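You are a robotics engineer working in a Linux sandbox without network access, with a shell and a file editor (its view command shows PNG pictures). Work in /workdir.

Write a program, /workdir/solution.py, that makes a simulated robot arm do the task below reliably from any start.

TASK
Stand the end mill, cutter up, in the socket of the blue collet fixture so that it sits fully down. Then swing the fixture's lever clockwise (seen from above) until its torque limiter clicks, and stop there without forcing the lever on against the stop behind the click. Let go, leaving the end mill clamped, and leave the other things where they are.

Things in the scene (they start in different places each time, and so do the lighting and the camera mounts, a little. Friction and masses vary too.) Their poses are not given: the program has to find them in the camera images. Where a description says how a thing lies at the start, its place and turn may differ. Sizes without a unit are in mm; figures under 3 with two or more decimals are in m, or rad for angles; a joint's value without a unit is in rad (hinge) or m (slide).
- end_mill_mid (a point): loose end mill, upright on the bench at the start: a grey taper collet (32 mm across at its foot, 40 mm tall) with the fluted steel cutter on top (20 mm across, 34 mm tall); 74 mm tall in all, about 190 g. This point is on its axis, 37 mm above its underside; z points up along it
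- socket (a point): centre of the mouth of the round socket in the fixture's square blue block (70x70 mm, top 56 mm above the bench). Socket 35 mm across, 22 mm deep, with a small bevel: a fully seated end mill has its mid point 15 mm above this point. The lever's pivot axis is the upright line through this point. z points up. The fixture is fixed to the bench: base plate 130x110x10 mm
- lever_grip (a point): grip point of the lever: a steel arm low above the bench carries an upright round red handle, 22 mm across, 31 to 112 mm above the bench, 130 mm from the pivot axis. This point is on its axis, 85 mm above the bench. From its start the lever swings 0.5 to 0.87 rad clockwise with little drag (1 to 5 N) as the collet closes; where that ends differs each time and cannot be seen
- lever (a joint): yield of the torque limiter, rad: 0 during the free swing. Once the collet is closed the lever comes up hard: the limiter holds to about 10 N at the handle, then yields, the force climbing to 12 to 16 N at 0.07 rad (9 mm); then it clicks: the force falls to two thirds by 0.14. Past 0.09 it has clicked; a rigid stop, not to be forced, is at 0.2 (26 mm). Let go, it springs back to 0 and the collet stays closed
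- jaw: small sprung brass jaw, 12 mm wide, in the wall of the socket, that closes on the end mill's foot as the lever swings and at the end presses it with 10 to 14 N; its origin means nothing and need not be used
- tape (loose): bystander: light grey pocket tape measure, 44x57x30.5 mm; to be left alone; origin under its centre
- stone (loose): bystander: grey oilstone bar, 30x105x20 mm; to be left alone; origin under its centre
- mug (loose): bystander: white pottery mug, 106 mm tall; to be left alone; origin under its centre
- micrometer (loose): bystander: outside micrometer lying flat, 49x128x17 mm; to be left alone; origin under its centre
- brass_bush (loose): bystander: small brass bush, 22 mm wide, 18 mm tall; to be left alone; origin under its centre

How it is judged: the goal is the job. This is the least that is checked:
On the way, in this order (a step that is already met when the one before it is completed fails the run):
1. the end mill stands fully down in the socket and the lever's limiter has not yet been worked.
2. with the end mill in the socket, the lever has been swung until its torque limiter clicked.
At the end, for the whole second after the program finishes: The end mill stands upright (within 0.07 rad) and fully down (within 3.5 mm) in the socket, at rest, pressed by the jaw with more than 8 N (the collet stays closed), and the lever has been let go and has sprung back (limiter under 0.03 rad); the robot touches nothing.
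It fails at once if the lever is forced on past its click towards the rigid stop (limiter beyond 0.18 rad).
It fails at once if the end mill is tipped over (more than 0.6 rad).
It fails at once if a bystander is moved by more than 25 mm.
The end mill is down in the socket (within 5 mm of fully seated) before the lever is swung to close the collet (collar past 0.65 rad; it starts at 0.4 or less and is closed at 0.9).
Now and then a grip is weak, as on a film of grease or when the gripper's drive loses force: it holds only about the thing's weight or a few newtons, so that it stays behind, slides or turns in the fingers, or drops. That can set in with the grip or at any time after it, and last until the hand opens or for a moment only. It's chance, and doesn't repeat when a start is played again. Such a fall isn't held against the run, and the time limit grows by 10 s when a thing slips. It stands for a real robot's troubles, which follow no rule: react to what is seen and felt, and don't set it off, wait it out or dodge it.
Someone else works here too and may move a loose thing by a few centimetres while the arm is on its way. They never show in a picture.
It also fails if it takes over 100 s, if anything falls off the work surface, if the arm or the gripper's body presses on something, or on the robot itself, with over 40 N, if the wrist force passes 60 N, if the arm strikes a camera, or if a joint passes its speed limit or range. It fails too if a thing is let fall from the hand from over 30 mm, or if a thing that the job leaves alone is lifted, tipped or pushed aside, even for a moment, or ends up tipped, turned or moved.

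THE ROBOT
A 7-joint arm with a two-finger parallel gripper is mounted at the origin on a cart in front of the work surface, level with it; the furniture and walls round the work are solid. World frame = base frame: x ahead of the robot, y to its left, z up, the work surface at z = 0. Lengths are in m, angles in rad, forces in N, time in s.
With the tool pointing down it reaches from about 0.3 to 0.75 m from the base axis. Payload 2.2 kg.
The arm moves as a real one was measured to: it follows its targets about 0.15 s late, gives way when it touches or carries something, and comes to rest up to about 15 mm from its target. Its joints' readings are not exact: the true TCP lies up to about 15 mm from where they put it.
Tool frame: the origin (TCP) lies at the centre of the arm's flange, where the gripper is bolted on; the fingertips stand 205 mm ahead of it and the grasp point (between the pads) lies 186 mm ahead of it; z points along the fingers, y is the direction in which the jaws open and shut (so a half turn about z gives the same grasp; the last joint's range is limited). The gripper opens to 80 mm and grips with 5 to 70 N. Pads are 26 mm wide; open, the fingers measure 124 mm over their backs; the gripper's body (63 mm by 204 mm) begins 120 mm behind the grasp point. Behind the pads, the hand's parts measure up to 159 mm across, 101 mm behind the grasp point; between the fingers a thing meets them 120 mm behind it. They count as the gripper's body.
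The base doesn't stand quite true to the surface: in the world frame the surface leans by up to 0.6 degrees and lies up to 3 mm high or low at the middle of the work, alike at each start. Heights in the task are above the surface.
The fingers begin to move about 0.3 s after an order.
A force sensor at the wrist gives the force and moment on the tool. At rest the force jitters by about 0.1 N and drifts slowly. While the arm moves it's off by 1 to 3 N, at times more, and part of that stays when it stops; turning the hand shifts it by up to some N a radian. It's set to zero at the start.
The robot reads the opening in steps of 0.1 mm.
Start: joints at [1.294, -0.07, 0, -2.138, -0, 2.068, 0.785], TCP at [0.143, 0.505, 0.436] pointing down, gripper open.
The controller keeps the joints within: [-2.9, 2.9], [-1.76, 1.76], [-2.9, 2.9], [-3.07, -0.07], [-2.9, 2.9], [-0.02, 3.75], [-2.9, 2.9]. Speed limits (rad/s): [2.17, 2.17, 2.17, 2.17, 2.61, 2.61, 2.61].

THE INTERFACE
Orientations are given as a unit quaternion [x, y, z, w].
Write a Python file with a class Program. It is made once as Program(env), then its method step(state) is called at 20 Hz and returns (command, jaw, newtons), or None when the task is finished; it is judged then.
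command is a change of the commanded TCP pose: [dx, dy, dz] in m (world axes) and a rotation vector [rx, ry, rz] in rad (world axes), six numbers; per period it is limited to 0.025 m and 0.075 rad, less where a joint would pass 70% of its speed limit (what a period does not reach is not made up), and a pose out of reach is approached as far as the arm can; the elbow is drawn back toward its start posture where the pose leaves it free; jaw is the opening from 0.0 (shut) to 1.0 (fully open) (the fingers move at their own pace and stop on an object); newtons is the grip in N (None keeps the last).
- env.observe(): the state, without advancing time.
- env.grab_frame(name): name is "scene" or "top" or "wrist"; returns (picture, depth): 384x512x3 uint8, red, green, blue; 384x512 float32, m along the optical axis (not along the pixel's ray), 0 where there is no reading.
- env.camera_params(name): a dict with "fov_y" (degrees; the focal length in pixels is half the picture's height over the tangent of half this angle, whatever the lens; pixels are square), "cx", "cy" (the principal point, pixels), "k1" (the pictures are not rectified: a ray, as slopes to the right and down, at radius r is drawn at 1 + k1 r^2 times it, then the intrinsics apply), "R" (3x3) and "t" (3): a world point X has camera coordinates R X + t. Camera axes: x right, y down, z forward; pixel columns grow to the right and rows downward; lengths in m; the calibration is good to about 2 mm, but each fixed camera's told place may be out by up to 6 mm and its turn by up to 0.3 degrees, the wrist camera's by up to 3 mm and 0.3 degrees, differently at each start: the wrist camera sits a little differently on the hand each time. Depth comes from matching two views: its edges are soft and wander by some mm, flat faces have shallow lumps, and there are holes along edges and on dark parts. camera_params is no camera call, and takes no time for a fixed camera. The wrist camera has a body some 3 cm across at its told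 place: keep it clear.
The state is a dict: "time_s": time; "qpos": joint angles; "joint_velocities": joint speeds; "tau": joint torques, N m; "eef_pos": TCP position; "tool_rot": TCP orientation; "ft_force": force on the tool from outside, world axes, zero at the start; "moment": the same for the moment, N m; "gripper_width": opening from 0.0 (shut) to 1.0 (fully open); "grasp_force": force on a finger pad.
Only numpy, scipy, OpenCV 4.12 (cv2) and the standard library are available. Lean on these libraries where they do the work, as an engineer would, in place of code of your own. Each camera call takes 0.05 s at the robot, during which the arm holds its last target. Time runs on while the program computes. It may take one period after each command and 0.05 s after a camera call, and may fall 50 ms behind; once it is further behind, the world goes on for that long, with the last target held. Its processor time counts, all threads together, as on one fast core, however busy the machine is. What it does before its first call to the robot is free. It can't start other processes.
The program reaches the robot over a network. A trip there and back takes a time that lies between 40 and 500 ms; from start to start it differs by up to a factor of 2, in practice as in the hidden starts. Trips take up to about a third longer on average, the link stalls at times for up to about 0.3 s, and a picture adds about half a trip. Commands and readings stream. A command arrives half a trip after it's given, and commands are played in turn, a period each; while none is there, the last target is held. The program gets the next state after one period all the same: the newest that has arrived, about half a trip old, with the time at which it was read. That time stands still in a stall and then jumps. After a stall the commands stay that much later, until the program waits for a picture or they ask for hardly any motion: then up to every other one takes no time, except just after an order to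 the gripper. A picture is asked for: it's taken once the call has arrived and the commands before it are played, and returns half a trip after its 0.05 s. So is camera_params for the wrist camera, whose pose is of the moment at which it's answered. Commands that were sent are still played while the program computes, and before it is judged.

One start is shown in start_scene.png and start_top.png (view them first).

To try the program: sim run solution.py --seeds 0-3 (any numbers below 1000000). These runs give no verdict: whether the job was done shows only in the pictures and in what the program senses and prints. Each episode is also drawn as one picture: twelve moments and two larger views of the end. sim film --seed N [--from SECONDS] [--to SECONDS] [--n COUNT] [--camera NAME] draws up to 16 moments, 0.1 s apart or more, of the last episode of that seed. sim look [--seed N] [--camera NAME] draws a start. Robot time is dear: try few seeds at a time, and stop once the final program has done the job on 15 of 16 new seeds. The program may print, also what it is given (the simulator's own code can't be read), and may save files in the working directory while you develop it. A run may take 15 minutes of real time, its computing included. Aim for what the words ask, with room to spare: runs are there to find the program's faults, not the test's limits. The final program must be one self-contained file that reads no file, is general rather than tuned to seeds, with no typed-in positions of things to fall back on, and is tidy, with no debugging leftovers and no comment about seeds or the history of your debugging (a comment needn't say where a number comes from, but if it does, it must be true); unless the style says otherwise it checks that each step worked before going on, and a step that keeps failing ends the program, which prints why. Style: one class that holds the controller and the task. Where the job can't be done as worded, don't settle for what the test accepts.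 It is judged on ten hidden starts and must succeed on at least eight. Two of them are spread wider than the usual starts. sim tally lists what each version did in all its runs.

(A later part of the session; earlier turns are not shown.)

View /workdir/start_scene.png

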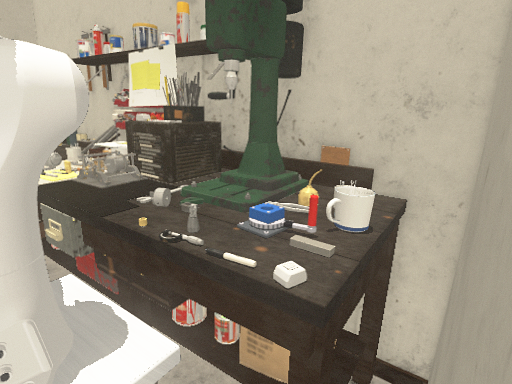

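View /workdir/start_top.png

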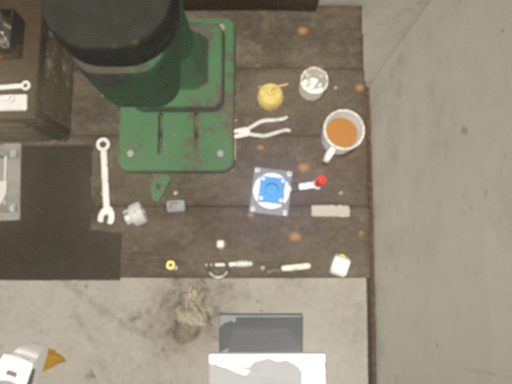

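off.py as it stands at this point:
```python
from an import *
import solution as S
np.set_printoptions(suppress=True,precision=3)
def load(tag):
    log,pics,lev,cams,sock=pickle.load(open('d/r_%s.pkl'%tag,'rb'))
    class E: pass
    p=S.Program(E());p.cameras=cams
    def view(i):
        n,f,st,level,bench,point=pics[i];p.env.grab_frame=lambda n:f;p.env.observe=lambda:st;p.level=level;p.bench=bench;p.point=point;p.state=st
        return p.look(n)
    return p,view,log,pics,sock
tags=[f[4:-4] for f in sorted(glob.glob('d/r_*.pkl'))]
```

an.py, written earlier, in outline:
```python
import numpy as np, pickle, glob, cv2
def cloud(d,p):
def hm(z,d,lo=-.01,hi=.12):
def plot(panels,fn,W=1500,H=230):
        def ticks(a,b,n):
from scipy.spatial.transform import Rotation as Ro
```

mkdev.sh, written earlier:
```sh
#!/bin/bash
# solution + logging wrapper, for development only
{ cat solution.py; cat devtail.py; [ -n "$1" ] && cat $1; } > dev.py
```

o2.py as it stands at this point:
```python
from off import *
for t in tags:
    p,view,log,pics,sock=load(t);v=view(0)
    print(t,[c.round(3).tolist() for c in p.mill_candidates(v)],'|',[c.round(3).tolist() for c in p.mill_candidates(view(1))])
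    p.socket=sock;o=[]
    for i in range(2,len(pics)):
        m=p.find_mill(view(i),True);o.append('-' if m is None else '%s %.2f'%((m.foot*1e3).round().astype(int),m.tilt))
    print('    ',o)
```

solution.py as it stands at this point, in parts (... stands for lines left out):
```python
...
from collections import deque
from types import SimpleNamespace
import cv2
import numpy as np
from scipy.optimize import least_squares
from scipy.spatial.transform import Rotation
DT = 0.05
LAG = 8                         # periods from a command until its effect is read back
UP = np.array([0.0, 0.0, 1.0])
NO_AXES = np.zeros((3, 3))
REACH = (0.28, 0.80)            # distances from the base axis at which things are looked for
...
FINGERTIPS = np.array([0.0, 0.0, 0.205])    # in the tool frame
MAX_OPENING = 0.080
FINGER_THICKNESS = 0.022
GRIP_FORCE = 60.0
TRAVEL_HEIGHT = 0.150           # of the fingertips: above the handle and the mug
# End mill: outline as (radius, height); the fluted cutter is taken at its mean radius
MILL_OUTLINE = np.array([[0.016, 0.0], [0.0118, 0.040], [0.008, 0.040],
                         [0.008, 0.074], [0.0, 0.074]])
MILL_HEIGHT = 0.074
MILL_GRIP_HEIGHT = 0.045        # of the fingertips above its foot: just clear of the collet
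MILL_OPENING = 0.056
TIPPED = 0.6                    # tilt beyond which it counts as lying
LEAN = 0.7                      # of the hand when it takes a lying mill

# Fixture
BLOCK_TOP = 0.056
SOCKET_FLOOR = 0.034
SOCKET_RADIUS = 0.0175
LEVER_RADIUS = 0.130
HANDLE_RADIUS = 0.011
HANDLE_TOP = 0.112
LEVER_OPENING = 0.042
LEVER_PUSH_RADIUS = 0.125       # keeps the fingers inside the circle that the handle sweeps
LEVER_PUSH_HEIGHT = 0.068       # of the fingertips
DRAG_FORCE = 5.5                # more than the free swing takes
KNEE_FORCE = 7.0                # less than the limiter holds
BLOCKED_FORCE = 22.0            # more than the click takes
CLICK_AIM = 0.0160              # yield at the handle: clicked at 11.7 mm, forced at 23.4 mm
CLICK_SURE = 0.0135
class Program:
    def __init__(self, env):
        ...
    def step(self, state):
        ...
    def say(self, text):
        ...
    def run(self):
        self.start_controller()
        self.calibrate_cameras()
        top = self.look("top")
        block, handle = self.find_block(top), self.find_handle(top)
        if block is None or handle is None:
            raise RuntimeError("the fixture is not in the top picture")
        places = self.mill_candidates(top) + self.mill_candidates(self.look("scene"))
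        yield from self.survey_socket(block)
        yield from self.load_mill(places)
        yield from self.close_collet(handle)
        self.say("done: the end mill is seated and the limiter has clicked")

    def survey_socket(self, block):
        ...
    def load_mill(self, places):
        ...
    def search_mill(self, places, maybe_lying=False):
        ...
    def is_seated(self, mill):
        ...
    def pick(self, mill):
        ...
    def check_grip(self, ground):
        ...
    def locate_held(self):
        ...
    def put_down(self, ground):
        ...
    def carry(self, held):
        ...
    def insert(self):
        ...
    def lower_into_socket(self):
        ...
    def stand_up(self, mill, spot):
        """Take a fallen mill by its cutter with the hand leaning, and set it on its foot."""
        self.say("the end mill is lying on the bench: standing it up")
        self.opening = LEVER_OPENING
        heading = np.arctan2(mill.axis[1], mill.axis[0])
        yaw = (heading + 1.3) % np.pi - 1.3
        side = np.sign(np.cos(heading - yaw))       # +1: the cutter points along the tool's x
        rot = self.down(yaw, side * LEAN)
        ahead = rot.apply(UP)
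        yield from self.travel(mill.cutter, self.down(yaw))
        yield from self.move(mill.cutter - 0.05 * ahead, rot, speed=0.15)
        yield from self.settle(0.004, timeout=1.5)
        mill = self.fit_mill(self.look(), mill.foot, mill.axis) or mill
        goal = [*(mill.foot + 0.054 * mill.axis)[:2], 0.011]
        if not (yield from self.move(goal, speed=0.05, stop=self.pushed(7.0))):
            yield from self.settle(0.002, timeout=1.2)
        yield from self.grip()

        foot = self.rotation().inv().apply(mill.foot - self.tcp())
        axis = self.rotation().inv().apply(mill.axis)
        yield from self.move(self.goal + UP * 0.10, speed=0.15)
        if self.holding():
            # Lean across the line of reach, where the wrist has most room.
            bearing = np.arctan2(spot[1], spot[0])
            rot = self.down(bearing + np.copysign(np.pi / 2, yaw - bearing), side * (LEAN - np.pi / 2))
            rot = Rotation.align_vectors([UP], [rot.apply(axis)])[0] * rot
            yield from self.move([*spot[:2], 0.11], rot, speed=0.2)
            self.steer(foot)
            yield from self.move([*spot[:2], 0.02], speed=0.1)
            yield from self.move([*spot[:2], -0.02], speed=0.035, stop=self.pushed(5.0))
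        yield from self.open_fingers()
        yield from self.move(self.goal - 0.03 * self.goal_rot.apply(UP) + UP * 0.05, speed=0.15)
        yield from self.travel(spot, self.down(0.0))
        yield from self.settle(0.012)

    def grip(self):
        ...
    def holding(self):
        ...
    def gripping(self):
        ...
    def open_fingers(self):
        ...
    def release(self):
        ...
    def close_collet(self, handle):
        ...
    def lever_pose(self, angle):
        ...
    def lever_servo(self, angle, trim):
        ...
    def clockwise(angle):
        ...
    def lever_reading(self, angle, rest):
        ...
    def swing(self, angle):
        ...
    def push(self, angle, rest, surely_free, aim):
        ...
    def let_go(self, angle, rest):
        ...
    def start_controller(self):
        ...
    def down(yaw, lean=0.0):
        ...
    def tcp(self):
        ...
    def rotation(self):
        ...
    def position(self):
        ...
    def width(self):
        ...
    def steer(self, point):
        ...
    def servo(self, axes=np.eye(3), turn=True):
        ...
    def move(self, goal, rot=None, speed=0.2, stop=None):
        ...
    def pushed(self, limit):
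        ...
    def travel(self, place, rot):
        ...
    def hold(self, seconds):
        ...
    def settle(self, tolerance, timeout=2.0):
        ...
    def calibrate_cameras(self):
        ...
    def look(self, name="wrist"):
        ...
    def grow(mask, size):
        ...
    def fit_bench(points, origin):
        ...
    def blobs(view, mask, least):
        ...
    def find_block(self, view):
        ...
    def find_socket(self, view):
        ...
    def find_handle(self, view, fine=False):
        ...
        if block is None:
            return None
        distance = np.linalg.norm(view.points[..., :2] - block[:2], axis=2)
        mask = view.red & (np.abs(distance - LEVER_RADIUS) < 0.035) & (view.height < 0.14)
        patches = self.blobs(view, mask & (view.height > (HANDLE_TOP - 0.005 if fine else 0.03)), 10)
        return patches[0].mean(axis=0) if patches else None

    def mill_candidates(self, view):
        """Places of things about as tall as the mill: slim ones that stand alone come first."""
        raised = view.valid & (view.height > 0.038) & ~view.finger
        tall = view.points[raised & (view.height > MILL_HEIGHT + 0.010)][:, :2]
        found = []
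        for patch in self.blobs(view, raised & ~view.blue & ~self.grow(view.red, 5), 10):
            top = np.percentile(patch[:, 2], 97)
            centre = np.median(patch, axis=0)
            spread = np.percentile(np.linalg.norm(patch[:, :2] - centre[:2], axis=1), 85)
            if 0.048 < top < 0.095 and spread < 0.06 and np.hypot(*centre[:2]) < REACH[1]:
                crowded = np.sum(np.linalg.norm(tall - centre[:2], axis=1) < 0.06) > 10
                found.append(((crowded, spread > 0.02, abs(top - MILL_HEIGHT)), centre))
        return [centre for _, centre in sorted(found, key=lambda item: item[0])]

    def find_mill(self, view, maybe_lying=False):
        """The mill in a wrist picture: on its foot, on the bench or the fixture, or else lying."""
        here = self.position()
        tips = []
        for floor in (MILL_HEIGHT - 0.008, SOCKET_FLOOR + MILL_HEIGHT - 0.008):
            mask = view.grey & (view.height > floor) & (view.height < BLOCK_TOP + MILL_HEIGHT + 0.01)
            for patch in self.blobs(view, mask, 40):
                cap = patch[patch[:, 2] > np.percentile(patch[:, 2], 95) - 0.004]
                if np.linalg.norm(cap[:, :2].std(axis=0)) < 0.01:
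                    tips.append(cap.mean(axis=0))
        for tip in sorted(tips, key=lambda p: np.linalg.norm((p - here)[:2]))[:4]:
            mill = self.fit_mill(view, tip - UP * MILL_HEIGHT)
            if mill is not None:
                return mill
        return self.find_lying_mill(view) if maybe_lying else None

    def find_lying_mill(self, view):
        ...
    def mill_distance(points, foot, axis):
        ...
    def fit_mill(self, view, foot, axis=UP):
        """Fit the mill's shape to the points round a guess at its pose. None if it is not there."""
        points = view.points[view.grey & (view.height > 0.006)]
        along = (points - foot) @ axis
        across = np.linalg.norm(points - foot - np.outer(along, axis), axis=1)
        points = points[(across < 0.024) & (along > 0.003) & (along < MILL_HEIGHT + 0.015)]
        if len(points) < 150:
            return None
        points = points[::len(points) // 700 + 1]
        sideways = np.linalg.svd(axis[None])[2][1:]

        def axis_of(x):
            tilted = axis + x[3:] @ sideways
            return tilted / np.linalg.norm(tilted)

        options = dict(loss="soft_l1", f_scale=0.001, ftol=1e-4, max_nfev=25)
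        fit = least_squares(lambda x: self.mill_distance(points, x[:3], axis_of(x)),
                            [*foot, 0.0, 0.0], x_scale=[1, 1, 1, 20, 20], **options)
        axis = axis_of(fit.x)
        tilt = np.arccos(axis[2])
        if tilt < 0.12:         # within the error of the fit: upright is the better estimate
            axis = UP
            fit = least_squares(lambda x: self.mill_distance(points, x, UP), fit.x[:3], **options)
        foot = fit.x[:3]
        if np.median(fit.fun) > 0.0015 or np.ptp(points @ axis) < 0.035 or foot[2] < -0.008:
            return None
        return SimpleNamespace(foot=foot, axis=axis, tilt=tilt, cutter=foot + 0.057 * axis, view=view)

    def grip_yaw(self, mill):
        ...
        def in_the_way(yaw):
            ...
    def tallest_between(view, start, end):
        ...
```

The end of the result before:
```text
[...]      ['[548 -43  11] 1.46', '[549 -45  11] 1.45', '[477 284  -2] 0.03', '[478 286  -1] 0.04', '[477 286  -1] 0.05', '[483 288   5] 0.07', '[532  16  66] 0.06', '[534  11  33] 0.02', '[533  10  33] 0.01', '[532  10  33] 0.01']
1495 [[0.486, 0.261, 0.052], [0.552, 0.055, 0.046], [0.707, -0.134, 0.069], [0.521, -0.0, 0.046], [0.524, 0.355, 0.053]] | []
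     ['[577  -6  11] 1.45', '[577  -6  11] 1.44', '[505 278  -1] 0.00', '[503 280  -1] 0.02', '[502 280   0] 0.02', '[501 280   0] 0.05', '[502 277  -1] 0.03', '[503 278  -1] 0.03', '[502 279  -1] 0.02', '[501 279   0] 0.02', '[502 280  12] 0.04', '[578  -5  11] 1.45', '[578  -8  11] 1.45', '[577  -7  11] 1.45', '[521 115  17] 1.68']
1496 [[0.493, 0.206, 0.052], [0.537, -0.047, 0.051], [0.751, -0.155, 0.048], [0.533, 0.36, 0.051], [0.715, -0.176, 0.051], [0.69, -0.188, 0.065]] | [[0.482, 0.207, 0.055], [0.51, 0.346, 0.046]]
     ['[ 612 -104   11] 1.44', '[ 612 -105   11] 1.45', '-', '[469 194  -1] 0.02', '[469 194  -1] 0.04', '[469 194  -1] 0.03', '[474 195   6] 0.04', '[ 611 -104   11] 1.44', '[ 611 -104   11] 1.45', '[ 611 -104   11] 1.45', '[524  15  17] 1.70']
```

```bash
cd /workdir; cat > o3.py <<'E'
from off import *
import inspect
orig=S.Program.fit_mill
def fm(self,view,foot,axis=S.UP):
    m=orig(self,view,foot,axis)
    if m is not None:
        P=view.points[view.grey&(view.height>.006)];al=(P-m.foot)@m.axis;ac=np.linalg.norm(P-m.foot-np.outer(al,m.axis),axis=1)
        k=(ac<.024)&(al>.003)&(al<.089);d=self.mill_distance(P[k],m.foot,m.axis);i=d<.002;a=al[k]
        print(t,'%s tilt %.2f med %.2f inl %.2f'%((m.foot*1e3).round().astype(int),m.tilt,np.median(d)*1e3,i.mean()),(np.histogram(a[i],[0,.02,.04,.056,.07,.09])[0]/i.sum()).round(2),i.sum())
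    return m
S.Program.fit_mill=fm
for t in tags:
    p,view,log,pics,sock=load(t);p.socket=sock
    for i in range(2,len(pics)): p.find_mill(view(i),True)
E
python3 o3.py | sort -k1,1 -s | awk 'NR%1==0'
```

```text
1244 [629 -66  11] tilt 1.46 med 1.18 inl 0.72 [0.37 0.24 0.21 0.18 0.  ] 1196
1244 [629 -64  11] tilt 1.46 med 1.25 inl 0.72 [0.36 0.22 0.23 0.19 0.  ] 1587
1244 [514 155   0] tilt 0.02 med 0.62 inl 0.89 [0.15 0.31 0.16 0.15 0.22] 1041
1244 [515 156   0] tilt 0.03 med 0.57 inl 0.91 [0.15 0.29 0.18 0.13 0.24] 1699
1244 [514 155   0] tilt 0.04 med 0.61 inl 0.92 [0.15 0.31 0.18 0.11 0.25] 2729
1244 [519 156   6] tilt 0.04 med 0.59 inl 0.93 [0.19 0.28 0.14 0.1  0.29] 2015
1244 [621  -6  66] tilt 0.06 med 0.60 inl 0.92 [0.12 0.3  0.17 0.1  0.32] 1814
1244 [619  -8  34] tilt 0.03 med 0.49 inl 0.98 [0.06 0.33 0.21 0.13 0.28] 1103
1244 [622  -8  34] tilt 0.01 med 0.52 inl 0.97 [0.02 0.31 0.16 0.14 0.36] 1379
1244 [623  -8  34] tilt 0.01 med 0.49 inl 0.99 [0.05 0.39 0.22 0.15 0.19] 1408
1245 [490 184   0] tilt 0.04 med 0.82 inl 0.87 [0.2  0.35 0.17 0.12 0.15] 1471
1245 [490 183   0] tilt 0.04 med 0.79 inl 0.87 [0.19 0.36 0.2  0.12 0.13] 1918
1245 [489 184  -1] tilt 0.01 med 0.64 inl 0.90 [0.16 0.29 0.13 0.15 0.27] 1031
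1245 [490 184   0] tilt 0.03 med 0.66 inl 0.92 [0.14 0.31 0.16 0.14 0.25] 1696
1245 [490 185   0] tilt 0.02 med 0.59 inl 0.92 [0.14 0.29 0.18 0.12 0.26] 2729
1245 [494 188   6] tilt 0.03 med 0.58 inl 0.93 [0.18 0.25 0.16 0.1  0.31] 2003
1245 [551 -10  65] tilt 0.06 med 0.68 inl 0.90 [0.1  0.28 0.18 0.1  0.34] 1799
1245 [546 -12  33] tilt 0.01 med 0.55 inl 0.97 [0.04 0.33 0.18 0.16 0.29] 1123
1245 [547 -15  34] tilt 0.02 med 0.55 inl 0.97 [0.05 0.3  0.16 0.14 0.35] 1371
1245 [547 -15  34] tilt 0.00 med 0.47 inl 0.98 [0.05 0.31 0.19 0.15 0.3 ] 1603
1337 [ 665 -135   -2] tilt 0.05 med 1.48 inl 0.59 [0.02 0.24 0.26 0.33 0.16] 537
1337 [570 -14  11] tilt 1.45 med 1.32 inl 0.67 [0.38 0.24 0.23 0.15 0.  ] 1690
1337 [477 338  -2] tilt 0.02 med 0.63 inl 0.88 [0.14 0.3  0.15 0.15 0.26] 976
1337 [478 338  -2] tilt 0.04 med 0.61 inl 0.90 [0.14 0.3  0.19 0.13 0.23] 1643
1337 [478 339  -1] tilt 0.05 med 0.66 inl 0.89 [0.12 0.32 0.19 0.12 0.25] 2721
1337 [482 340   6] tilt 0.06 med 0.67 inl 0.88 [0.18 0.28 0.15 0.09 0.3 ] 1904
1337 [544  44  66] tilt 0.04 med 0.58 inl 0.92 [0.13 0.27 0.17 0.11 0.31] 1790
1337 [545  38  34] tilt 0.03 med 0.53 inl 0.97 [0.   0.31 0.24 0.15 0.3 ] 1014
1337 [550  36  34] tilt 0.00 med 0.56 inl 0.97 [0.   0.3  0.15 0.17 0.37] 1384
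1337 [550  37  34] tilt 0.01 med 0.49 inl 0.98 [0.03 0.31 0.18 0.16 0.32] 1582
1340 [564 -67  11] tilt 1.45 med 1.29 inl 0.68 [0.38 0.23 0.22 0.16 0.  ] 1397
1340 [670 168  15] tilt 1.45 med 1.19 inl 0.70 [0.31 0.34 0.1  0.18 0.07] 2779
1340 [428 225  -1] tilt 0.02 med 0.59 inl 0.92 [0.17 0.32 0.18 0.14 0.2 ] 1043
1340 [427 226  -1] tilt 0.02 med 0.56 inl 0.93 [0.16 0.3  0.18 0.14 0.23] 1688
1340 [428 226  -1] tilt 0.03 med 0.62 inl 0.92 [0.13 0.3  0.19 0.12 0.26] 2809
1340 [428 226  11] tilt 0.04 med 0.65 inl 0.92 [0.18 0.25 0.17 0.1  0.31] 1871
1340 [532 -18  65] tilt 0.06 med 0.71 inl 0.90 [0.11 0.28 0.18 0.09 0.34] 1687
1340 [530 -22  33] tilt 0.01 med 0.48 inl 0.97 [0.04 0.3  0.2  0.15 0.31] 1095
1340 [530 -21  33] tilt 0.00 med 0.52 inl 0.98 [0.04 0.27 0.18 0.15 0.35] 1370
1340 [ 697 -198   15] tilt 0.39 med 0.85 inl 0.72 [0.04 0.02 0.31 0.56 0.07] 263
1341 [653 -99  11] tilt 1.45 med 1.12 inl 0.76 [0.34 0.27 0.22 0.17 0.  ] 1242
1341 [ 730 -206   -6] tilt 0.36 med 2.00 inl 0.50 [0.02 0.38 0.36 0.2  0.05] 654
1341 [478 143  -1] tilt 0.01 med 0.63 inl 0.94 [0.16 0.3  0.14 0.14 0.24] 1021
1341 [478 143  -1] tilt 0.02 med 0.63 inl 0.92 [0.15 0.3  0.17 0.13 0.25] 1690
1341 [478 143  -1] tilt 0.02 med 0.61 inl 0.91 [0.13 0.3  0.19 0.13 0.25] 2717
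1341 [483 145   5] tilt 0.04 med 0.64 inl 0.91 [0.17 0.24 0.17 0.11 0.31] 1860
1341 [645 -42  65] tilt 0.06 med 0.68 inl 0.89 [0.11 0.26 0.19 0.1  0.34] 1693
1341 [643 -44  33] tilt 0.00 med 0.61 inl 0.98 [0.05 0.33 0.18 0.15 0.28] 1112
1341 [643 -43  33] tilt 0.01 med 0.51 inl 0.96 [0.01 0.28 0.18 0.17 0.36] 1253
1341 [644 -42  33] tilt 0.01 med 0.52 inl 0.96 [0.02 0.37 0.22 0.18 0.21] 1340
1348 [515 166  -1] tilt 0.05 med 0.83 inl 0.87 [0.21 0.39 0.19 0.1  0.1 ] 1051
1348 [ 735 -188   -1] tilt 0.23 med 0.70 inl 0.86 [0.03 0.04 0.22 0.53 0.18] 555
1348 [513 167  -1] tilt 0.01 med 0.57 inl 0.90 [0.16 0.29 0.15 0.15 0.25] 1030
1348 [514 168  -1] tilt 0.01 med 0.60 inl 0.91 [0.14 0.29 0.16 0.15 0.26] 1763
1348 [514 167  -1] tilt 0.04 med 0.65 inl 0.90 [0.13 0.31 0.19 0.13 0.24] 2746
1348 [517 168   7] tilt 0.05 med 0.73 inl 0.90 [0.17 0.24 0.18 0.11 0.31] 1753
1348 [608 -31  65] tilt 0.06 med 0.78 inl 0.88 [0.1  0.26 0.19 0.1  0.34] 1584
1348 [605 -33  33] tilt 0.03 med 0.51 inl 0.98 [0.05 0.32 0.2  0.14 0.3 ] 1110
1348 [604 -30  33] tilt 0.02 med 0.58 inl 0.96 [0.04 0.37 0.21 0.18 0.2 ] 1143
1348 [604 -30  34] tilt 0.02 med 0.56 inl 0.99 [0.09 0.46 0.27 0.14 0.05] 1190
1372 [610 195   0] tilt 0.03 med 0.66 inl 0.91 [0.2  0.36 0.21 0.14 0.09] 1747
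1372 [574 -53  11] tilt 1.45 med 1.36 inl 0.66 [0.38 0.21 0.22 0.19 0.  ] 1777
1372 [608 197  -1] tilt 0.01 med 0.57 inl 0.89 [0.16 0.27 0.14 0.15 0.28] 1001
1372 [608 197   0] tilt 0.02 med 0.56 inl 0.91 [0.14 0.29 0.18 0.13 0.25] 1702
1372 [608 198  -1] tilt 0.02 med 0.59 inl 0.91 [0.14 0.29 0.2  0.13 0.24] 2713
1372 [613 198   6] tilt 0.03 med 0.57 inl 0.94 [0.21 0.24 0.16 0.1  0.29] 1910
1372 [545  -3  67] tilt 0.03 med 0.58 inl 0.92 [0.12 0.27 0.19 0.11 0.32] 1711
1372 [546  -7  33] tilt 0.02 med 0.63 inl 0.96 [0.   0.28 0.2  0.18 0.34] 976
1372 [548  -6  33] tilt 0.02 med 0.48 inl 0.97 [0.   0.26 0.21 0.17 0.36] 1281
1372 [547  -5  33] tilt 0.00 med 0.49 inl 0.97 [0.01 0.32 0.17 0.17 0.33] 1460
1375 [548 -43  11] tilt 1.46 med 1.13 inl 0.74 [0.36 0.26 0.22 0.15 0.  ] 1228
1375 [549 -45  11] tilt 1.45 med 1.31 inl 0.71 [0.37 0.25 0.24 0.15 0.  ] 1492
1375 [477 284  -2] tilt 0.03 med 0.66 inl 0.87 [0.13 0.3  0.17 0.15 0.26] 986
1375 [478 286  -1] tilt 0.04 med 0.72 inl 0.89 [0.12 0.31 0.19 0.15 0.23] 1680
1375 [477 286  -1] tilt 0.05 med 0.68 inl 0.91 [0.14 0.3  0.19 0.13 0.24] 2755
1375 [483 288   5] tilt 0.07 med 0.77 inl 0.88 [0.19 0.26 0.16 0.09 0.29] 1868
1375 [532  16  66] tilt 0.06 med 0.80 inl 0.89 [0.1  0.3  0.17 0.11 0.32] 1718
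1375 [534  11  33] tilt 0.02 med 0.64 inl 0.96 [0.   0.3  0.2  0.18 0.32] 1013
1375 [533  10  33] tilt 0.01 med 0.54 inl 0.97 [0.01 0.27 0.18 0.16 0.38] 1336
1375 [532  10  33] tilt 0.01 med 0.47 inl 0.98 [0.02 0.31 0.21 0.16 0.3 ] 1494
1495 [577  -6  11] tilt 1.45 med 1.23 inl 0.72 [0.38 0.23 0.23 0.16 0.  ] 1495
1495 [577  -6  11] tilt 1.44 med 1.33 inl 0.69 [0.38 0.24 0.23 0.15 0.  ] 1841
1495 [505 278  -1] tilt 0.00 med 0.67 inl 0.89 [0.14 0.29 0.12 0.15 0.3 ] 963
1495 [503 280  -1] tilt 0.02 med 0.63 inl 0.91 [0.14 0.3  0.17 0.14 0.24] 1705
1495 [502 280   0] tilt 0.02 med 0.54 inl 0.92 [0.15 0.29 0.19 0.12 0.25] 2844
1495 [501 280   0] tilt 0.05 med 0.62 inl 0.92 [0.18 0.29 0.17 0.09 0.28] 1715
1495 [502 277  -1] tilt 0.03 med 0.71 inl 0.89 [0.15 0.31 0.14 0.14 0.26] 944
1495 [503 278  -1] tilt 0.03 med 0.64 inl 0.87 [0.16 0.31 0.12 0.13 0.28] 935
1495 [502 279  -1] tilt 0.02 med 0.64 inl 0.92 [0.15 0.3  0.17 0.12 0.27] 1731
1495 [501 279   0] tilt 0.02 med 0.58 inl 0.91 [0.15 0.3  0.18 0.12 0.25] 2836
1495 [502 280  12] tilt 0.04 med 0.55 inl 0.93 [0.22 0.24 0.16 0.1  0.29] 1713
1495 [578  -5  11] tilt 1.45 med 1.21 inl 0.73 [0.37 0.26 0.22 0.16 0.  ] 1926
1495 [578  -8  11] tilt 1.45 med 1.35 inl 0.70 [0.41 0.25 0.24 0.1  0.  ] 1257
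1495 [577  -7  11] tilt 1.45 med 1.27 inl 0.71 [0.4  0.24 0.23 0.13 0.  ] 1296
1495 [521 115  17] tilt 1.68 med 0.64 inl 0.94 [0.3  0.35 0.17 0.12 0.05] 1857
1496 [ 612 -104   11] tilt 1.44 med 1.26 inl 0.71 [0.4  0.23 0.24 0.12 0.  ] 1385
1496 [ 612 -105   11] tilt 1.45 med 1.25 inl 0.73 [0.39 0.24 0.23 0.14 0.  ] 1839
1496 [469 194  -1] tilt 0.02 med 0.72 inl 0.91 [0.16 0.31 0.17 0.14 0.21] 1065
1496 [469 194  -1] tilt 0.04 med 0.69 inl 0.93 [0.14 0.31 0.17 0.12 0.27] 1702
1496 [469 194  -1] tilt 0.03 med 0.59 inl 0.91 [0.13 0.29 0.19 0.14 0.25] 2690
1496 [474 195   6] tilt 0.04 med 0.53 inl 0.91 [0.2  0.24 0.17 0.09 0.3 ] 1840
1496 [ 611 -104   11] tilt 1.44 med 1.19 inl 0.75 [0.37 0.25 0.23 0.15 0.  ] 1849
1496 [ 611 -104   11] tilt 1.45 med 1.29 inl 0.71 [0.38 0.25 0.23 0.13 0.  ] 1375
1496 [ 611 -104   11] tilt 1.45 med 1.29 inl 0.71 [0.38 0.24 0.24 0.14 0.  ] 1368
1496 [524  15  17] tilt 1.70 med 0.64 inl 0.93 [0.33 0.34 0.16 0.13 0.04] 2081
```

```bash
cd /workdir; python3 - <<'E'
s=open('solution.py').read()
def rep(a,b):
    global s
    assert a in s,a
    s=s.replace(a,b)
rep("""        if np.median(fit.fun) > 0.0015 or np.ptp(points @ axis) < 0.035 or foot[2] < -0.008:
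            return None
""","""        along = (points[fit.fun < 0.002] - foot) @ axis
        if len(along) < 0.79 * len(points) or not 0.15 < np.mean(along < 0.04) < 0.85:
            return None         # too few points match, or the collet or the cutter is missing
""")
rep("""        places = self.mill_candidates(top) + self.mill_candidates(self.look("scene"))
""","""        places = self.mill_candidates([top, self.look("scene")], block)
""")
i=s.index("    def mill_candidates");j=s.index("    def find_mill(")
s=s[:i]+'''    def mill_candidates(self, views, block):
        """Places of things about as tall as the mill: slim ones that stand alone come first."""
        points = np.vstack([view.points[view.valid & ~view.finger] for view in views])
        tall = points[(points[:, 2] > MILL_HEIGHT + 0.012) & (points[:, 2] < TRAVEL_HEIGHT), :2]
        found = []
        for view in views:
            for patch in self.blobs(view, view.grey & (view.height > 0.038), 10):
                top = np.percentile(patch[:, 2], 97)
                centre = np.median(patch, axis=0)
                spread = np.percentile(np.linalg.norm(patch[:, :2] - centre[:2], axis=1), 85)
                if (0.048 < top < 0.095 and spread < 0.06 and np.hypot(*centre[:2]) < REACH[1]
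                        and np.linalg.norm((centre - block)[:2]) > 0.07):
                    crowded = np.sum(np.linalg.norm(tall - centre[:2], axis=1) < 0.07) > 20
                    found.append(((crowded, spread > 0.02, abs(top - MILL_HEIGHT)), centre))
        return [centre for _, centre in sorted(found, key=lambda item: item[0])]

'''+s[j:]
open('solution.py','w').write(s)
s=open('o2.py').read()
rep("[c.round(3).tolist() for c in p.mill_candidates(v)],'|',[c.round(3).tolist() for c in p.mill_candidates(view(1))]","[c.round(3).tolist() for c in p.mill_candidates([v,view(1)],p.find_block(v))]")
open('o2.py','w').write(s)
E
python3 o2.py
cat > ik.py <<'E'
from an import *
from solution import Program as P
np.set_printoptions(suppress=True,precision=2)
q0=np.array([1.294,-.07,0,-2.138,0,2.068,.785]);off=Ro.from_euler('z',-np.pi/4).as_matrix()
lo=np.array([-2.9,-1.76,-2.9,-3.07,-2.9,-.02,-2.9]);hi=np.array([2.9,1.76,2.9,-.07,2.9,3.75,2.9])
def go(q,p,r,n=25):
    a,R,_=fk(q);R=Ro.from_matrix(R@off);a=a+R.apply([0,0,.205]);w=(r*R.inv()).as_rotvec();m=9
    for i in range(1,n+4):
        t=min(i/n,1);rr=Ro.from_rotvec(w*t)*R;pp=a+t*(p-a)-rr.apply([0,0,.205])
        for k in range(2):
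            x,X,J=fk(q);e=np.r_[pp-x,(rr*Ro.from_matrix(X@off).inv()).as_rotvec()];Ji=J.T@np.linalg.inv(J@J.T+1e-4*np.eye(6))
            qq=q0.copy();qq[[0,6]]=q[[0,6]]
            q=q+Ji@e+.02*(np.eye(7)-Ji@J)@(qq-q)
        m=min(m,(q-lo).min(),(hi-q).min())
    return q,m,np.linalg.norm(e)
for pos in([.43,.12],[.6,.12]):
  for h in np.arange(-3,3.2,.6):
    yaw=(h+1.3)%np.pi-1.3;side=np.sign(np.cos(h-yaw));b=np.arctan2(.2,pos[0])
    q,_,_=go(q0,np.r_[pos,.15],P.down(0));q,_,_=go(q,np.r_[pos,.15],P.down(yaw))
    r=P.down(yaw,side*.7);q,m,e=go(q,np.r_[pos,.011],r);ax=r.inv().apply([np.cos(h),np.sin(h),0]);q1=q
    r2=P.down(b+np.copysign(np.pi/2,yaw-b),side*(.7-np.pi/2))
    q,m1,_=go(q,np.r_[pos,.11],r,8);q,m2,e2=go(q,np.array([pos[0],.2,.11]),r2);q,m3,_=go(q,np.array([pos[0],.2,.05]),r2,6);q2=q;q,m4,_=go(q,np.array([pos[0],.2,.15]),P.down(0))
    print(pos,round(h,1),np.array([m,e,m1,m2,m3,m4]),r2.apply(ax),-r.apply([0,0,1])@[np.cos(h),np.sin(h),0]>0,q1,q2)
E
python3 ik.py
```

```text
1244 [[0.513, 0.157, 0.052], [0.514, 0.152, 0.054], [0.536, 0.357, 0.053], [0.523, 0.34, 0.047], [0.751, -0.147, 0.069]]
     ['-', '-', '[514 155   0] 0.02', '[515 156   0] 0.03', '[514 155   0] 0.04', '[519 156   6] 0.04', '[621  -6  66] 0.06', '[619  -8  34] 0.03', '[622  -8  34] 0.01', '[623  -8  34] 0.01']
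1245 [[0.481, 0.189, 0.05], [0.49, 0.181, 0.051], [0.526, 0.366, 0.051], [0.521, 0.341, 0.047], [0.724, -0.132, 0.066]]
     ['[490 184   0] 0.04', '[490 183   0] 0.04', '-', '[489 184  -1] 0.01', '[490 184   0] 0.03', '[490 185   0] 0.02', '[494 188   6] 0.03', '[551 -10  65] 0.06', '[546 -12  33] 0.01', '[547 -15  34] 0.02', '[547 -15  34] 0.00']
1337 [[0.466, 0.346, 0.053], [0.458, 0.352, 0.05], [0.534, 0.359, 0.054], [0.517, 0.346, 0.046]]
     ['-', '-', '[477 338  -2] 0.02', '[478 338  -2] 0.04', '[478 339  -1] 0.05', '[482 340   6] 0.06', '[544  44  66] 0.04', '[545  38  34] 0.03', '[550  36  34] 0.00', '[550  37  34] 0.01']
1340 [[0.434, 0.201, 0.054], [0.439, 0.196, 0.052], [0.526, 0.351, 0.051], [0.522, 0.346, 0.048], [0.734, -0.161, 0.071]]
     ['-', '-', '[428 225  -1] 0.02', '[427 226  -1] 0.02', '[428 226  -1] 0.03', '[428 226  11] 0.04', '[532 -18  65] 0.06', '[530 -22  33] 0.01', '[530 -21  33] 0.00', '[530 -21  33] 0.02']
1341 [[0.468, 0.142, 0.053], [0.467, 0.145, 0.054], [0.697, 0.134, 0.042], [0.528, 0.358, 0.055], [0.514, 0.342, 0.047], [0.74, -0.191, 0.069]]
     ['-', '-', '[478 143  -1] 0.01', '[478 143  -1] 0.02', '[478 143  -1] 0.02', '[483 145   5] 0.04', '[645 -42  65] 0.06', '[643 -44  33] 0.00', '[643 -43  33] 0.01', '[644 -42  33] 0.01']
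1348 [[0.507, 0.158, 0.056], [0.508, 0.168, 0.052], [0.7, 0.381, 0.041], [0.531, 0.356, 0.05], [0.52, 0.347, 0.048], [0.76, -0.188, 0.072]]
     ['[515 166  -1] 0.05', '[515 167   0] 0.04', '[513 167  -1] 0.01', '[514 168  -1] 0.01', '[514 167  -1] 0.04', '[517 168   7] 0.05', '[608 -31  65] 0.06', '[605 -33  33] 0.03', '[604 -30  33] 0.02', '[604 -30  34] 0.02']
1372 [[0.606, 0.203, 0.049], [0.601, 0.19, 0.052], [0.529, 0.357, 0.052], [0.522, 0.351, 0.047]]
     ['[610 195   0] 0.03', '-', '[608 197  -1] 0.01', '[608 197   0] 0.02', '[608 198  -1] 0.02', '[613 198   6] 0.03', '[545  -3  67] 0.03', '[546  -7  33] 0.02', '[548  -6  33] 0.02', '[547  -5  33] 0.00']
1375 [[0.477, 0.287, 0.054], [0.498, 0.324, 0.05], [0.532, 0.356, 0.056], [0.754, -0.168, 0.07]]
     ['-', '-', '[477 284  -2] 0.03', '[478 286  -1] 0.04', '[477 286  -1] 0.05', '[483 288   5] 0.07', '[532  16  66] 0.06', '[534  11  33] 0.02', '[533  10  33] 0.01', '[532  10  33] 0.01']
1495 [[0.486, 0.261, 0.052], [0.524, 0.355, 0.053], [0.719, -0.106, 0.049], [0.71, -0.136, 0.076]]
     ['-', '-', '[505 278  -1] 0.00', '[503 280  -1] 0.02', '[502 280   0] 0.02', '[501 280   0] 0.05', '[502 277  -1] 0.03', '[503 278  -1] 0.03', '[502 279  -1] 0.02', '[501 279   0] 0.02', '[502 280  12] 0.04', '[522 118  15] 1.66', '[520 118  16] 1.67', '[521 117  16] 1.68', '[521 115  17] 1.68']
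1496 [[0.493, 0.206, 0.052], [0.482, 0.207, 0.055], [0.533, 0.36, 0.051], [0.515, 0.346, 0.048]]
     ['-', '-', '-', '[469 194  -1] 0.02', '[469 194  -1] 0.04', '[469 194  -1] 0.03', '[474 195   6] 0.04', '[526  15  16] 1.68', '[525  15  16] 1.68', '[525  15  17] 1.69', '[524  15  17] 1.70']
[0.43, 0.12] -3.0 [-0.38  0.   -0.34 -0.    0.88  0.65] [-0. -0.  1.] True [-1.76 -0.75  2.15 -2.98 -0.28  4.13  1.63] [ 0.41  0.43 -0.41 -2.18  0.99  1.86  1.26]
[0.43, 0.12] -2.4 [0.22 0.   0.25 0.17 0.87 0.65] [-0. -0.  1.] True [ 1.15  0.14 -0.96 -2.75  2.21  2.59 -1.86] [ 0.52  0.42  0.34 -2.18 -0.97  1.87  0.3 ]
[0.43, 0.12] -1.8 [0.4  0.   0.4  0.37 0.87 0.65] [0. 0. 1.] True [ 0.37  0.2  -0.4  -2.59  1.39  2.37 -1.81] [ 0.65  0.41  0.21 -2.19 -0.92  1.91  0.28]
[0.43, 0.12] -1.2 [ 0.56  0.    0.76 -0.44 -0.52 -0.46] [0. 0. 1.] True [ 0.06  0.37 -0.13 -2.29  0.82  2.12  1.29] [ 0.68  0.4   0.18 -2.19 -0.92  1.92  3.42]
[0.43, 0.12] -0.6 [ 0.58  0.    1.09 -0.42 -0.51 -0.45] [ 0. -0.  1.] True [ 0.1   0.54 -0.08 -1.97  0.45  1.87  1.13] [ 0.75  0.4   0.11 -2.19 -0.89  1.94  3.4 ]
[0.43, 0.12] 0.0 [ 0.59  0.    1.13 -0.41 -0.49 -0.43] [0. 0. 1.] True [ 0.26  0.65 -0.08 -1.76  0.17  1.71  0.88] [ 0.84  0.4   0.01 -2.2  -0.86  1.97  3.38]
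[0.43, 0.12] 0.6 [0.59 0.   1.14 0.75 0.86 0.45] [-0. -0.  1.] True [ 0.47  0.64 -0.11 -1.77 -0.09  1.73  0.59] [-0.02  0.4   0.04 -2.2   0.85  1.98 -1.8 ]
[0.43, 0.12] 1.2 [0.58 0.   1.06 0.71 0.86 0.45] [-0. -0.  1.] True [ 0.65  0.52 -0.13 -2.   -0.38  1.93  0.35] [ 0.07  0.4  -0.06 -2.19  0.88  1.95 -1.82]
[0.43, 0.12] 1.8 [0.55 0.   0.72 0.61 0.87 0.44] [-0. -0.  1.] True [ 0.71  0.34 -0.1  -2.33 -0.78  2.2   0.23] [ 0.15  0.4  -0.14 -2.19  0.9   1.93 -1.84]
[0.43, 0.12] 2.4 [-0.48  0.   -0.43 -0.05  0.87  0.65] [-0. -0.  1.] True [ 0.42  0.18  0.14 -2.62 -1.42  2.44  3.38] [ 0.17  0.4  -0.15 -2.19  0.91  1.93  1.3 ]
[0.43, 0.12] 3.0 [-0.63  0.   -0.6   0.02  0.87  0.65] [-0. -0.  1.] True [ 0.03  0.09  0.32 -2.74 -2.32  2.68  3.53] [ 0.27  0.41 -0.26 -2.19  0.94  1.9   1.28]
[0.6, 0.12] -3.0 [0.   0.   0.03 0.34 1.02 1.03] [-0. -0.  1.] True [ 0.34  0.52 -0.11 -2.54  0.04  3.75  0.86] [-0.12  0.74  0.14 -1.62  0.77  1.9   1.59]
[0.6, 0.12] -2.4 [0.75 0.   0.71 0.7  1.02 1.01] [-0. -0.  1.] True [-0.21  0.43  0.36 -2.24  1.85  2.87 -1.66] [ 0.8   0.74 -0.17 -1.62 -0.74  1.91 -0.04]
[0.6, 0.12] -1.8 [0.96 0.   0.95 0.94 1.02 1.01] [0. 0. 1.] True [-0.25  0.52  0.23 -2.08  1.02  2.45 -1.46] [ 0.8   0.74 -0.17 -1.62 -0.74  1.91 -0.04]
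[0.6, 0.12] -1.2 [ 0.81  0.    1.04 -0.15 -0.2  -0.15] [ 0. -0.  1.] True [-0.13  0.74  0.07 -1.63  0.63  1.96  1.55] [ 0.83  0.75 -0.22 -1.63 -0.72  1.92  3.09]
[0.6, 0.12] -0.6 [ 0.69  0.    0.71 -0.13 -0.18 -0.13] [ 0. -0.  1.] True [-0.03  1.07  0.06 -1.01  0.33  1.49  1.33] [ 0.86  0.75 -0.26 -1.63 -0.69  1.94  3.08]
[0.6, 0.12] 0.0 [ 0.2   0.08 -0.58 -1.07 -0.81 -1.16] [ 0. -0.  1.] True [ 0.13  1.46  0.05 -0.27  0.05  1.04  0.96] [ 0.55  2.06 -0.42  0.73 -0.49  1.06  2.55]
[0.6, 0.12] 0.6 [ 0.36  0.02  0.28 -0.91 -0.81 -1.26] [-0. -0.  1.] True [ 0.36  1.33 -0.18 -0.52 -0.05  1.18  0.44] [ 0.09  2.06  0.43  0.73  0.49  1.06 -0.98]
[0.6, 0.12] 1.2 [0.81 0.   0.83 1.   1.01 0.98] [-0.  0.  1.] True [ 0.55  0.95 -0.19 -1.25 -0.33  1.67  0.11] [-0.23  0.75  0.27 -1.63  0.68  1.94 -1.51]
[0.6, 0.12] 1.8 [1.09 0.   1.12 1.12 1.01 0.98] [-0. -0.  1.] True [ 0.68  0.67 -0.24 -1.81 -0.65  2.16 -0.08] [-0.19  0.75  0.22 -1.63  0.71  1.93 -1.52]
[0.6, 0.12] 2.4 [-0.08  0.   -0.05  0.2   1.02  1.03] [-0.  0.  1.] True [ 0.91  0.52 -0.55 -2.2  -1.09  2.71  2.98] [-0.13  0.74  0.15 -1.62  0.76  1.9   1.6 ]
[0.6, 0.12] 3.0 [0.14 0.   0.17 0.46 1.02 1.03] [-0. -0.  1.] True [ 1.19  0.74 -0.92 -2.51 -0.27  3.61  1.8 ] [-0.02  0.74  0.01 -1.61  0.85  1.85  1.56]
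```

```bash
cd /workdir; python3 - <<'E'
s=open('solution.py').read()
def rep(a,b):
    global s
    assert a in s,a
    s=s.replace(a,b)
rep("LEAN = 0.7  ","LEAN = 0.55 ")
rep("""        heading = np.arctan2(mill.axis[1], mill.axis[0])
        yaw = (heading + 1.3) % np.pi - 1.3
        side = np.sign(np.cos(heading - yaw))       # +1: the cutter points along the tool's x
""","""        # The tool's x points along the cutter, or against it where the last joint can't turn so far.
        heading = (np.arctan2(mill.axis[1], mill.axis[0]) + 1.0) % (2 * np.pi) - 1.0
        yaw, side = (heading, 1) if heading < 3.4 else (heading - np.pi, -1)
""")
rep("""            bearing = np.arctan2(spot[1], spot[0])
            rot = self.down(bearing + np.copysign(np.pi / 2, yaw - bearing), side * (LEAN - np.pi / 2))
""","""            rot = self.down(np.pi / 2, side * (LEAN - np.pi / 2))
""")
rep("""        yield from self.travel(mill.cutter, self.down(yaw))
""","""        yield from self.travel(mill.cutter, self.down(yaw / 2))
""")
open('solution.py','w').write(s)
s=open('ik.py').read()
rep("yaw=(h+1.3)%np.pi-1.3;side=np.sign(np.cos(h-yaw))","H=(h+1)%(2*np.pi)-1;yaw,side=(H,1) if H<3.4 else (H-np.pi,-1)")
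rep("P.down(yaw))","P.down(yaw/2))");rep("side*.7","side*.55");rep("b+np.copysign(np.pi/2,yaw-b),side*(.7-","np.pi/2,side*(.55-");rep("[.43,.12],[.6,.12]","[.46,.12],[.58,.12]");rep("3.2,.6","3.2,.5")
open('ik.py','w').write(s)
E
python3 ik.py; ./mkdev.sh inj.py; sim run dev.py --seeds 8-9
```

```text
[0.46, 0.12] -3.0 [0.19 0.   0.25 0.21 0.68 0.43] [-0. -0.  1.] True [ 0.03  0.18  0.16 -2.51 -2.7   3.03  0.37] [ 0.35  0.4  -0.42 -2.35  1.37  1.91 -1.92]
[0.46, 0.12] -2.5 [0.32 0.   0.29 0.27 1.   0.74] [0. 0. 1.] True [ 0.61  0.16 -0.31 -2.6   2.11  2.89 -1.61] [ 0.75  0.76  0.05 -1.64 -0.67  1.53  0.31]
[0.46, 0.12] -2.0 [0.42 0.   0.41 0.41 1.01 0.74] [-0.  0.  1.] True [ 0.37  0.17 -0.24 -2.58  1.43  2.64 -1.55] [ 0.82  0.75 -0.03 -1.65 -0.62  1.55  0.28]
[0.46, 0.12] -1.5 [0.53 0.   0.64 0.61 1.   0.74] [-0.  0.  1.] True [ 0.21  0.27 -0.19 -2.41  0.96  2.38 -1.64] [ 0.85  0.76 -0.07 -1.65 -0.6   1.57  0.27]
[0.46, 0.12] -1.0 [0.66 0.   0.89 0.53 0.67 0.44] [-0. -0.  1.] True [ 0.11  0.39 -0.1  -2.18  0.61  2.16  1.35] [-0.1   0.37  0.04 -2.36  1.27  2.06 -1.88]
[0.46, 0.12] -0.5 [0.67 0.   1.1  0.57 0.67 0.44] [-0. -0.  1.] True [ 0.17  0.51 -0.09 -1.96  0.36  1.97  1.14] [-0.11  0.37  0.05 -2.36  1.27  2.06 -1.88]
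[0.46, 0.12] 0.0 [0.67 0.   1.2  0.59 0.67 0.44] [-0. -0.  1.] True [ 0.27  0.58 -0.09 -1.83  0.15  1.86  0.89] [-0.08  0.37  0.03 -2.36  1.27  2.05 -1.88]
[0.46, 0.12] 0.5 [0.67 0.   1.2  0.6  0.68 0.44] [-0. -0.  1.] True [ 0.4   0.58 -0.09 -1.83 -0.05  1.87  0.62] [-0.04  0.37 -0.02 -2.36  1.28  2.04 -1.89]
[0.46, 0.12] 1.0 [0.67 0.   1.1  0.6  0.68 0.44] [-0. -0.  1.] True [ 0.52  0.51 -0.1  -1.97 -0.26  1.99  0.37] [ 0.01  0.37 -0.07 -2.36  1.29  2.02 -1.89]
[0.46, 0.12] 1.5 [0.67 0.   0.88 0.59 0.68 0.44] [-0. -0.  1.] True [ 0.6   0.39 -0.11 -2.18 -0.52  2.19  0.16] [ 0.06  0.37 -0.12 -2.36  1.31  2.01 -1.9 ]
[0.46, 0.12] 2.0 [0.66 0.   0.64 0.55 0.68 0.43] [-0. -0.  1.] True [ 0.62  0.27 -0.12 -2.41 -0.86  2.44  0.02] [ 0.11  0.37 -0.17 -2.36  1.32  1.99 -1.9 ]
[0.46, 0.12] 2.5 [0.49 0.   0.42 0.42 0.68 0.43] [-0.  0.  1.] True [ 0.53  0.17 -0.14 -2.58 -1.37  2.69 -0.04] [ 0.17  0.38 -0.23 -2.35  1.33  1.98 -1.9 ]
[0.46, 0.12] 3.0 [0.39 0.   0.3  0.29 0.68 0.43] [-0. -0.  1.] True [ 0.33  0.15 -0.1  -2.58 -2.13  2.93  0.11] [ 0.26  0.39 -0.32 -2.35  1.35  1.94 -1.91]
[0.58, 0.12] -3.0 [0.15 0.   0.22 0.52 1.07 0.8 ] [-0. -0.  1.] True [ 0.84  0.54 -0.78 -2.45 -0.85  3.58 -1.36] [-0.36  0.63  0.34 -1.97  1.04  2.13 -1.65]
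[0.58, 0.12] -2.5 [0.47 0.   0.53 0.62 0.71 0.72] [0. 0. 1.] True [-0.57  0.54  0.85 -2.27  1.55  3.27 -1.33] [ 0.78  1.05 -0.14 -1.14 -0.62  1.46  0.05]
[0.58, 0.12] -2.0 [0.8  0.   0.79 0.79 0.71 0.71] [-0.  0.  1.] True [-0.16  0.41  0.25 -2.24  1.05  2.7  -1.25] [ 0.82  1.05 -0.21 -1.14 -0.57  1.48  0.03]
[0.58, 0.12] -1.5 [0.94 0.   1.05 0.81 0.7  0.71] [-0.  0.  1.] True [-0.16  0.52  0.17 -2.01  0.68  2.35 -1.4 ] [ 0.83  1.06 -0.23 -1.14 -0.56  1.48  0.02]
[0.58, 0.12] -1.0 [1.08 0.   1.11 0.92 1.06 0.8 ] [-0. -0.  1.] True [ 0.01  0.67 -0.01 -1.69  0.51  1.99  1.49] [-0.41  0.64  0.39 -1.97  1.01  2.16 -1.63]
[0.58, 0.12] -0.5 [0.92 0.   0.94 0.95 1.06 0.8 ] [-0. -0.  1.] True [ 0.07  0.84 -0.01 -1.38  0.29  1.73  1.23] [-0.42  0.64  0.41 -1.98  1.    2.16 -1.63]
[0.58, 0.12] 0.0 [0.81 0.   0.82 0.98 1.07 0.8 ] [-0. -0.  1.] True [ 0.18  0.95 -0.04 -1.16  0.11  1.56  0.91] [-0.39  0.63  0.38 -1.97  1.02  2.15 -1.64]
[0.58, 0.12] 0.5 [0.82 0.   0.84 0.99 1.07 0.8 ] [-0. -0.  1.] True [ 0.32  0.94 -0.08 -1.18 -0.06  1.59  0.56] [-0.35  0.62  0.32 -1.97  1.05  2.12 -1.65]
[0.58, 0.12] 1.0 [0.95 0.   0.97 1.01 1.07 0.8 ] [-0. -0.  1.] True [ 0.45  0.81 -0.11 -1.44 -0.25  1.79  0.24] [-0.3   0.62  0.27 -1.97  1.08  2.1  -1.66]
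[0.58, 0.12] 1.5 [1.08 0.   1.14 1.01 1.07 0.8 ] [-0. -0.  1.] True [ 0.54  0.65 -0.14 -1.76 -0.46  2.08 -0.01] [-0.26  0.61  0.23 -1.97  1.1   2.09 -1.67]
[0.58, 0.12] 2.0 [1.01 0.   0.99 0.96 1.08 0.8 ] [-0. -0.  1.] True [ 0.58  0.49 -0.18 -2.06 -0.74  2.41 -0.21] [-0.24  0.61  0.21 -1.96  1.11  2.08 -1.67]
[0.58, 0.12] 2.5 [0.8  0.   0.75 0.75 1.08 0.8 ] [-0.  0.  1.] True [ 0.57  0.39 -0.28 -2.27 -1.13  2.76 -0.34] [-0.23  0.61  0.19 -1.96  1.12  2.07 -1.68]
[0.58, 0.12] 3.0 [0.6  0.   0.62 0.61 1.08 0.8 ] [-0. -0.  1.] True [ 0.54  0.41 -0.41 -2.24 -1.85  3.13 -0.17] [-0.22  0.61  0.18 -1.96  1.12  2.07 -1.68]
seed 8: ran (84.01 s, 0.1 s of it while the program computed)
  peaks (forces smoothed over 0.04 s; joint_speed as a share of its limit): {'wrist_N': 22.39, 'joint_speed': 0.71}; upsets: ['end_mill was moved 16 mm at 8.6 s']
  printed:
    TAG 1727
    [  0.6 s]   handle [631.2 -49.4  82.2] 
    [  5.1 s]   socket [531.7  27.   56. ]
    [  7.2 s]   socket [530.6  27.1  56. ]
    [  9.8 s]   fit [505.  277.8  -1.3] tilt 0.01 rel [  40.6   15.5 -155.1]
    [ 12.8 s]   fit [503.1 280.1  -0.7] tilt 0.02 rel [ -0.6   3.  -90.2]
    [ 15.5 s]   fit [502.1 280.3  -0.4] tilt 0.02 rel [ -2.   -0.6 -42.5]
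    [ 18.3 s]   fit [505.  282.3  10.8] tilt 0.03 rel [-2.7 -0.4  2.8]
    [ 21.4 s]   fit [515.4 133.4  22.6] tilt 0.04 rel [ 0.5  0.4 -0.3]
    [ 22.4 s] INJECT
    [ 23.6 s] the end mill slipped on the way over the fixture
    [ 26.6 s]   fit None
    [ 26.6 s]   fit [520.7 114.9  15.7] tilt 1.67 rel [  -7.9   83.5 -136.6]
    [ 26.6 s] the end mill is lying on the bench: standing it up
    [ 31.0 s]   fit [519.4 113.7  16.4] tilt 1.68 rel [ -3.9 -79.8 -39.8]
    [ 48.0 s]   fit [516.1 288.8  -1.3] tilt 0.03 rel [   7.1   11.2 -148.2]
    [ 51.6 s]   fit [516.1 288.2  -0.9] tilt 0.01 rel [  6.4  -1.2 -88.5]
    [ 54.3 s]   fit [514.5 290.8  -0.6] tilt 0.02 rel [ -2.5   0.8 -44. ]
    [ 57.1 s]   fit [520.3 292.2   9.2] tilt 0.04 rel [-1.9 -2.5  1.3]
    [ 62.0 s]   fit [525.8 137.2  28.1] tilt 0.04 rel [-0.1 -0.8  0. ]
    [ 65.0 s]   fit [530.1  27.5  64.7] tilt 0.05 rel [0.8 0.4 0. ]
    [ 72.7 s]   fit [531.2  27.3  33.4] tilt 0.02 rel [  -5.7   -1.3 -120.6]
    [ 72.7 s] the end mill is seated
    [ 78.6 s]   handle [631.3 -55.3 114.1] 0.1301
    [ 81.4 s]   handle [633.6 -52.5 111.9] 0.1302
    [ 82.4 s] giving up: the fingers met something beside the handle
seed 9: ran (98.97 s, 0.06 s of it while the program computed)
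  peaks (forces smoothed over 0.04 s; joint_speed as a share of its limit): {'wrist_N': 15.68, 'joint_speed': 0.71}; upsets: ['end_mill was moved 22 mm at 8.0 s']
  printed:
    TAG 1726
    [  0.4 s]   handle [ 674.  -141.6   82.8] 
    [  4.8 s]   socket [563.1 -73.8  56. ]
    [  6.5 s]   socket [563.2 -74.2  56. ]
    [  9.1 s]   fit [468.7 193.2  -0.8] tilt 0.01 rel [  -0.2  -10.3 -153.3]
    [ 10.7 s]   fit [468.9 194.   -0.9] tilt 0.03 rel [  0.5   1.2 -91.6]
    [ 13.3 s]   fit [468.6 194.3  -0.7] tilt 0.02 rel [ -0.6   0.5 -46. ]
    [ 15.8 s]   fit [474.6 195.    6.9] tilt 0.04 rel [-0.3 -1.3 -0.2]
    [ 20.6 s]   fit [527.9  31.6  26.7] tilt 0.05 rel [-0.5  0.3 -0.1]
    [ 21.5 s] INJECT
    [ 22.5 s] the end mill slipped on the way over the fixture
    [ 25.2 s]   fit None
    [ 25.2 s]   fit None
    [ 25.2 s]   fit [529.2  22.6  16.2] tilt 1.68 rel [ -28.6   87.5 -131.2]
    [ 25.2 s] the end mill is lying on the bench: standing it up
    [ 29.9 s]   fit [530.8  26.7  17.5] tilt 1.70 rel [ 28.8 -69.2 -41.6]
    [ 47.0 s]   fit [483.8 207.3  -0.7] tilt 0.01 rel [  16.7    9.6 -149.7]
    [ 49.1 s]   fit [482.7 207.3  -0.7] tilt 0.03 rel [  1.7   2.3 -91.1]
    [ 51.6 s]   fit [482.7 207.3  -0.8] tilt 0.03 rel [ -1.3   0.4 -43.9]
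    [ 54.0 s]   fit [488.9 208.2  10.5] tilt 0.06 rel [-1.9 -0.8  1.8]
    [ 54.9 s]   fit [489.1 206.1   6.5] tilt 0.05 rel [-0.4 -0.4 -3.8]
    [ 60.8 s]   fit [567.5 -73.7  64.7] tilt 0.06 rel [-0.2  0.4  0.2]
    [ 70.5 s]   fit [561.4 -74.   32.9] tilt 0.03 rel [  -7.4   -0.9 -114.9]
    [ 70.5 s] the end mill is seated
    [ 76.4 s]   handle [ 672.3 -139.1  111.1] 0.127
    [ 79.0 s]   handle [ 671.8 -138.8  111.2] 0.1264
    [ 95.3 s] the limiter yielded 0.119 rad and the force fell from 11.4 to 8.6 N
    [ 97.4 s] done: the end mill is seated and the limiter has clicked
seed 8 drawn, picture: /workdir/pics/film_20_8.png
seed 9 drawn, picture: /workdir/pics/film_20_9.png
2 run
```

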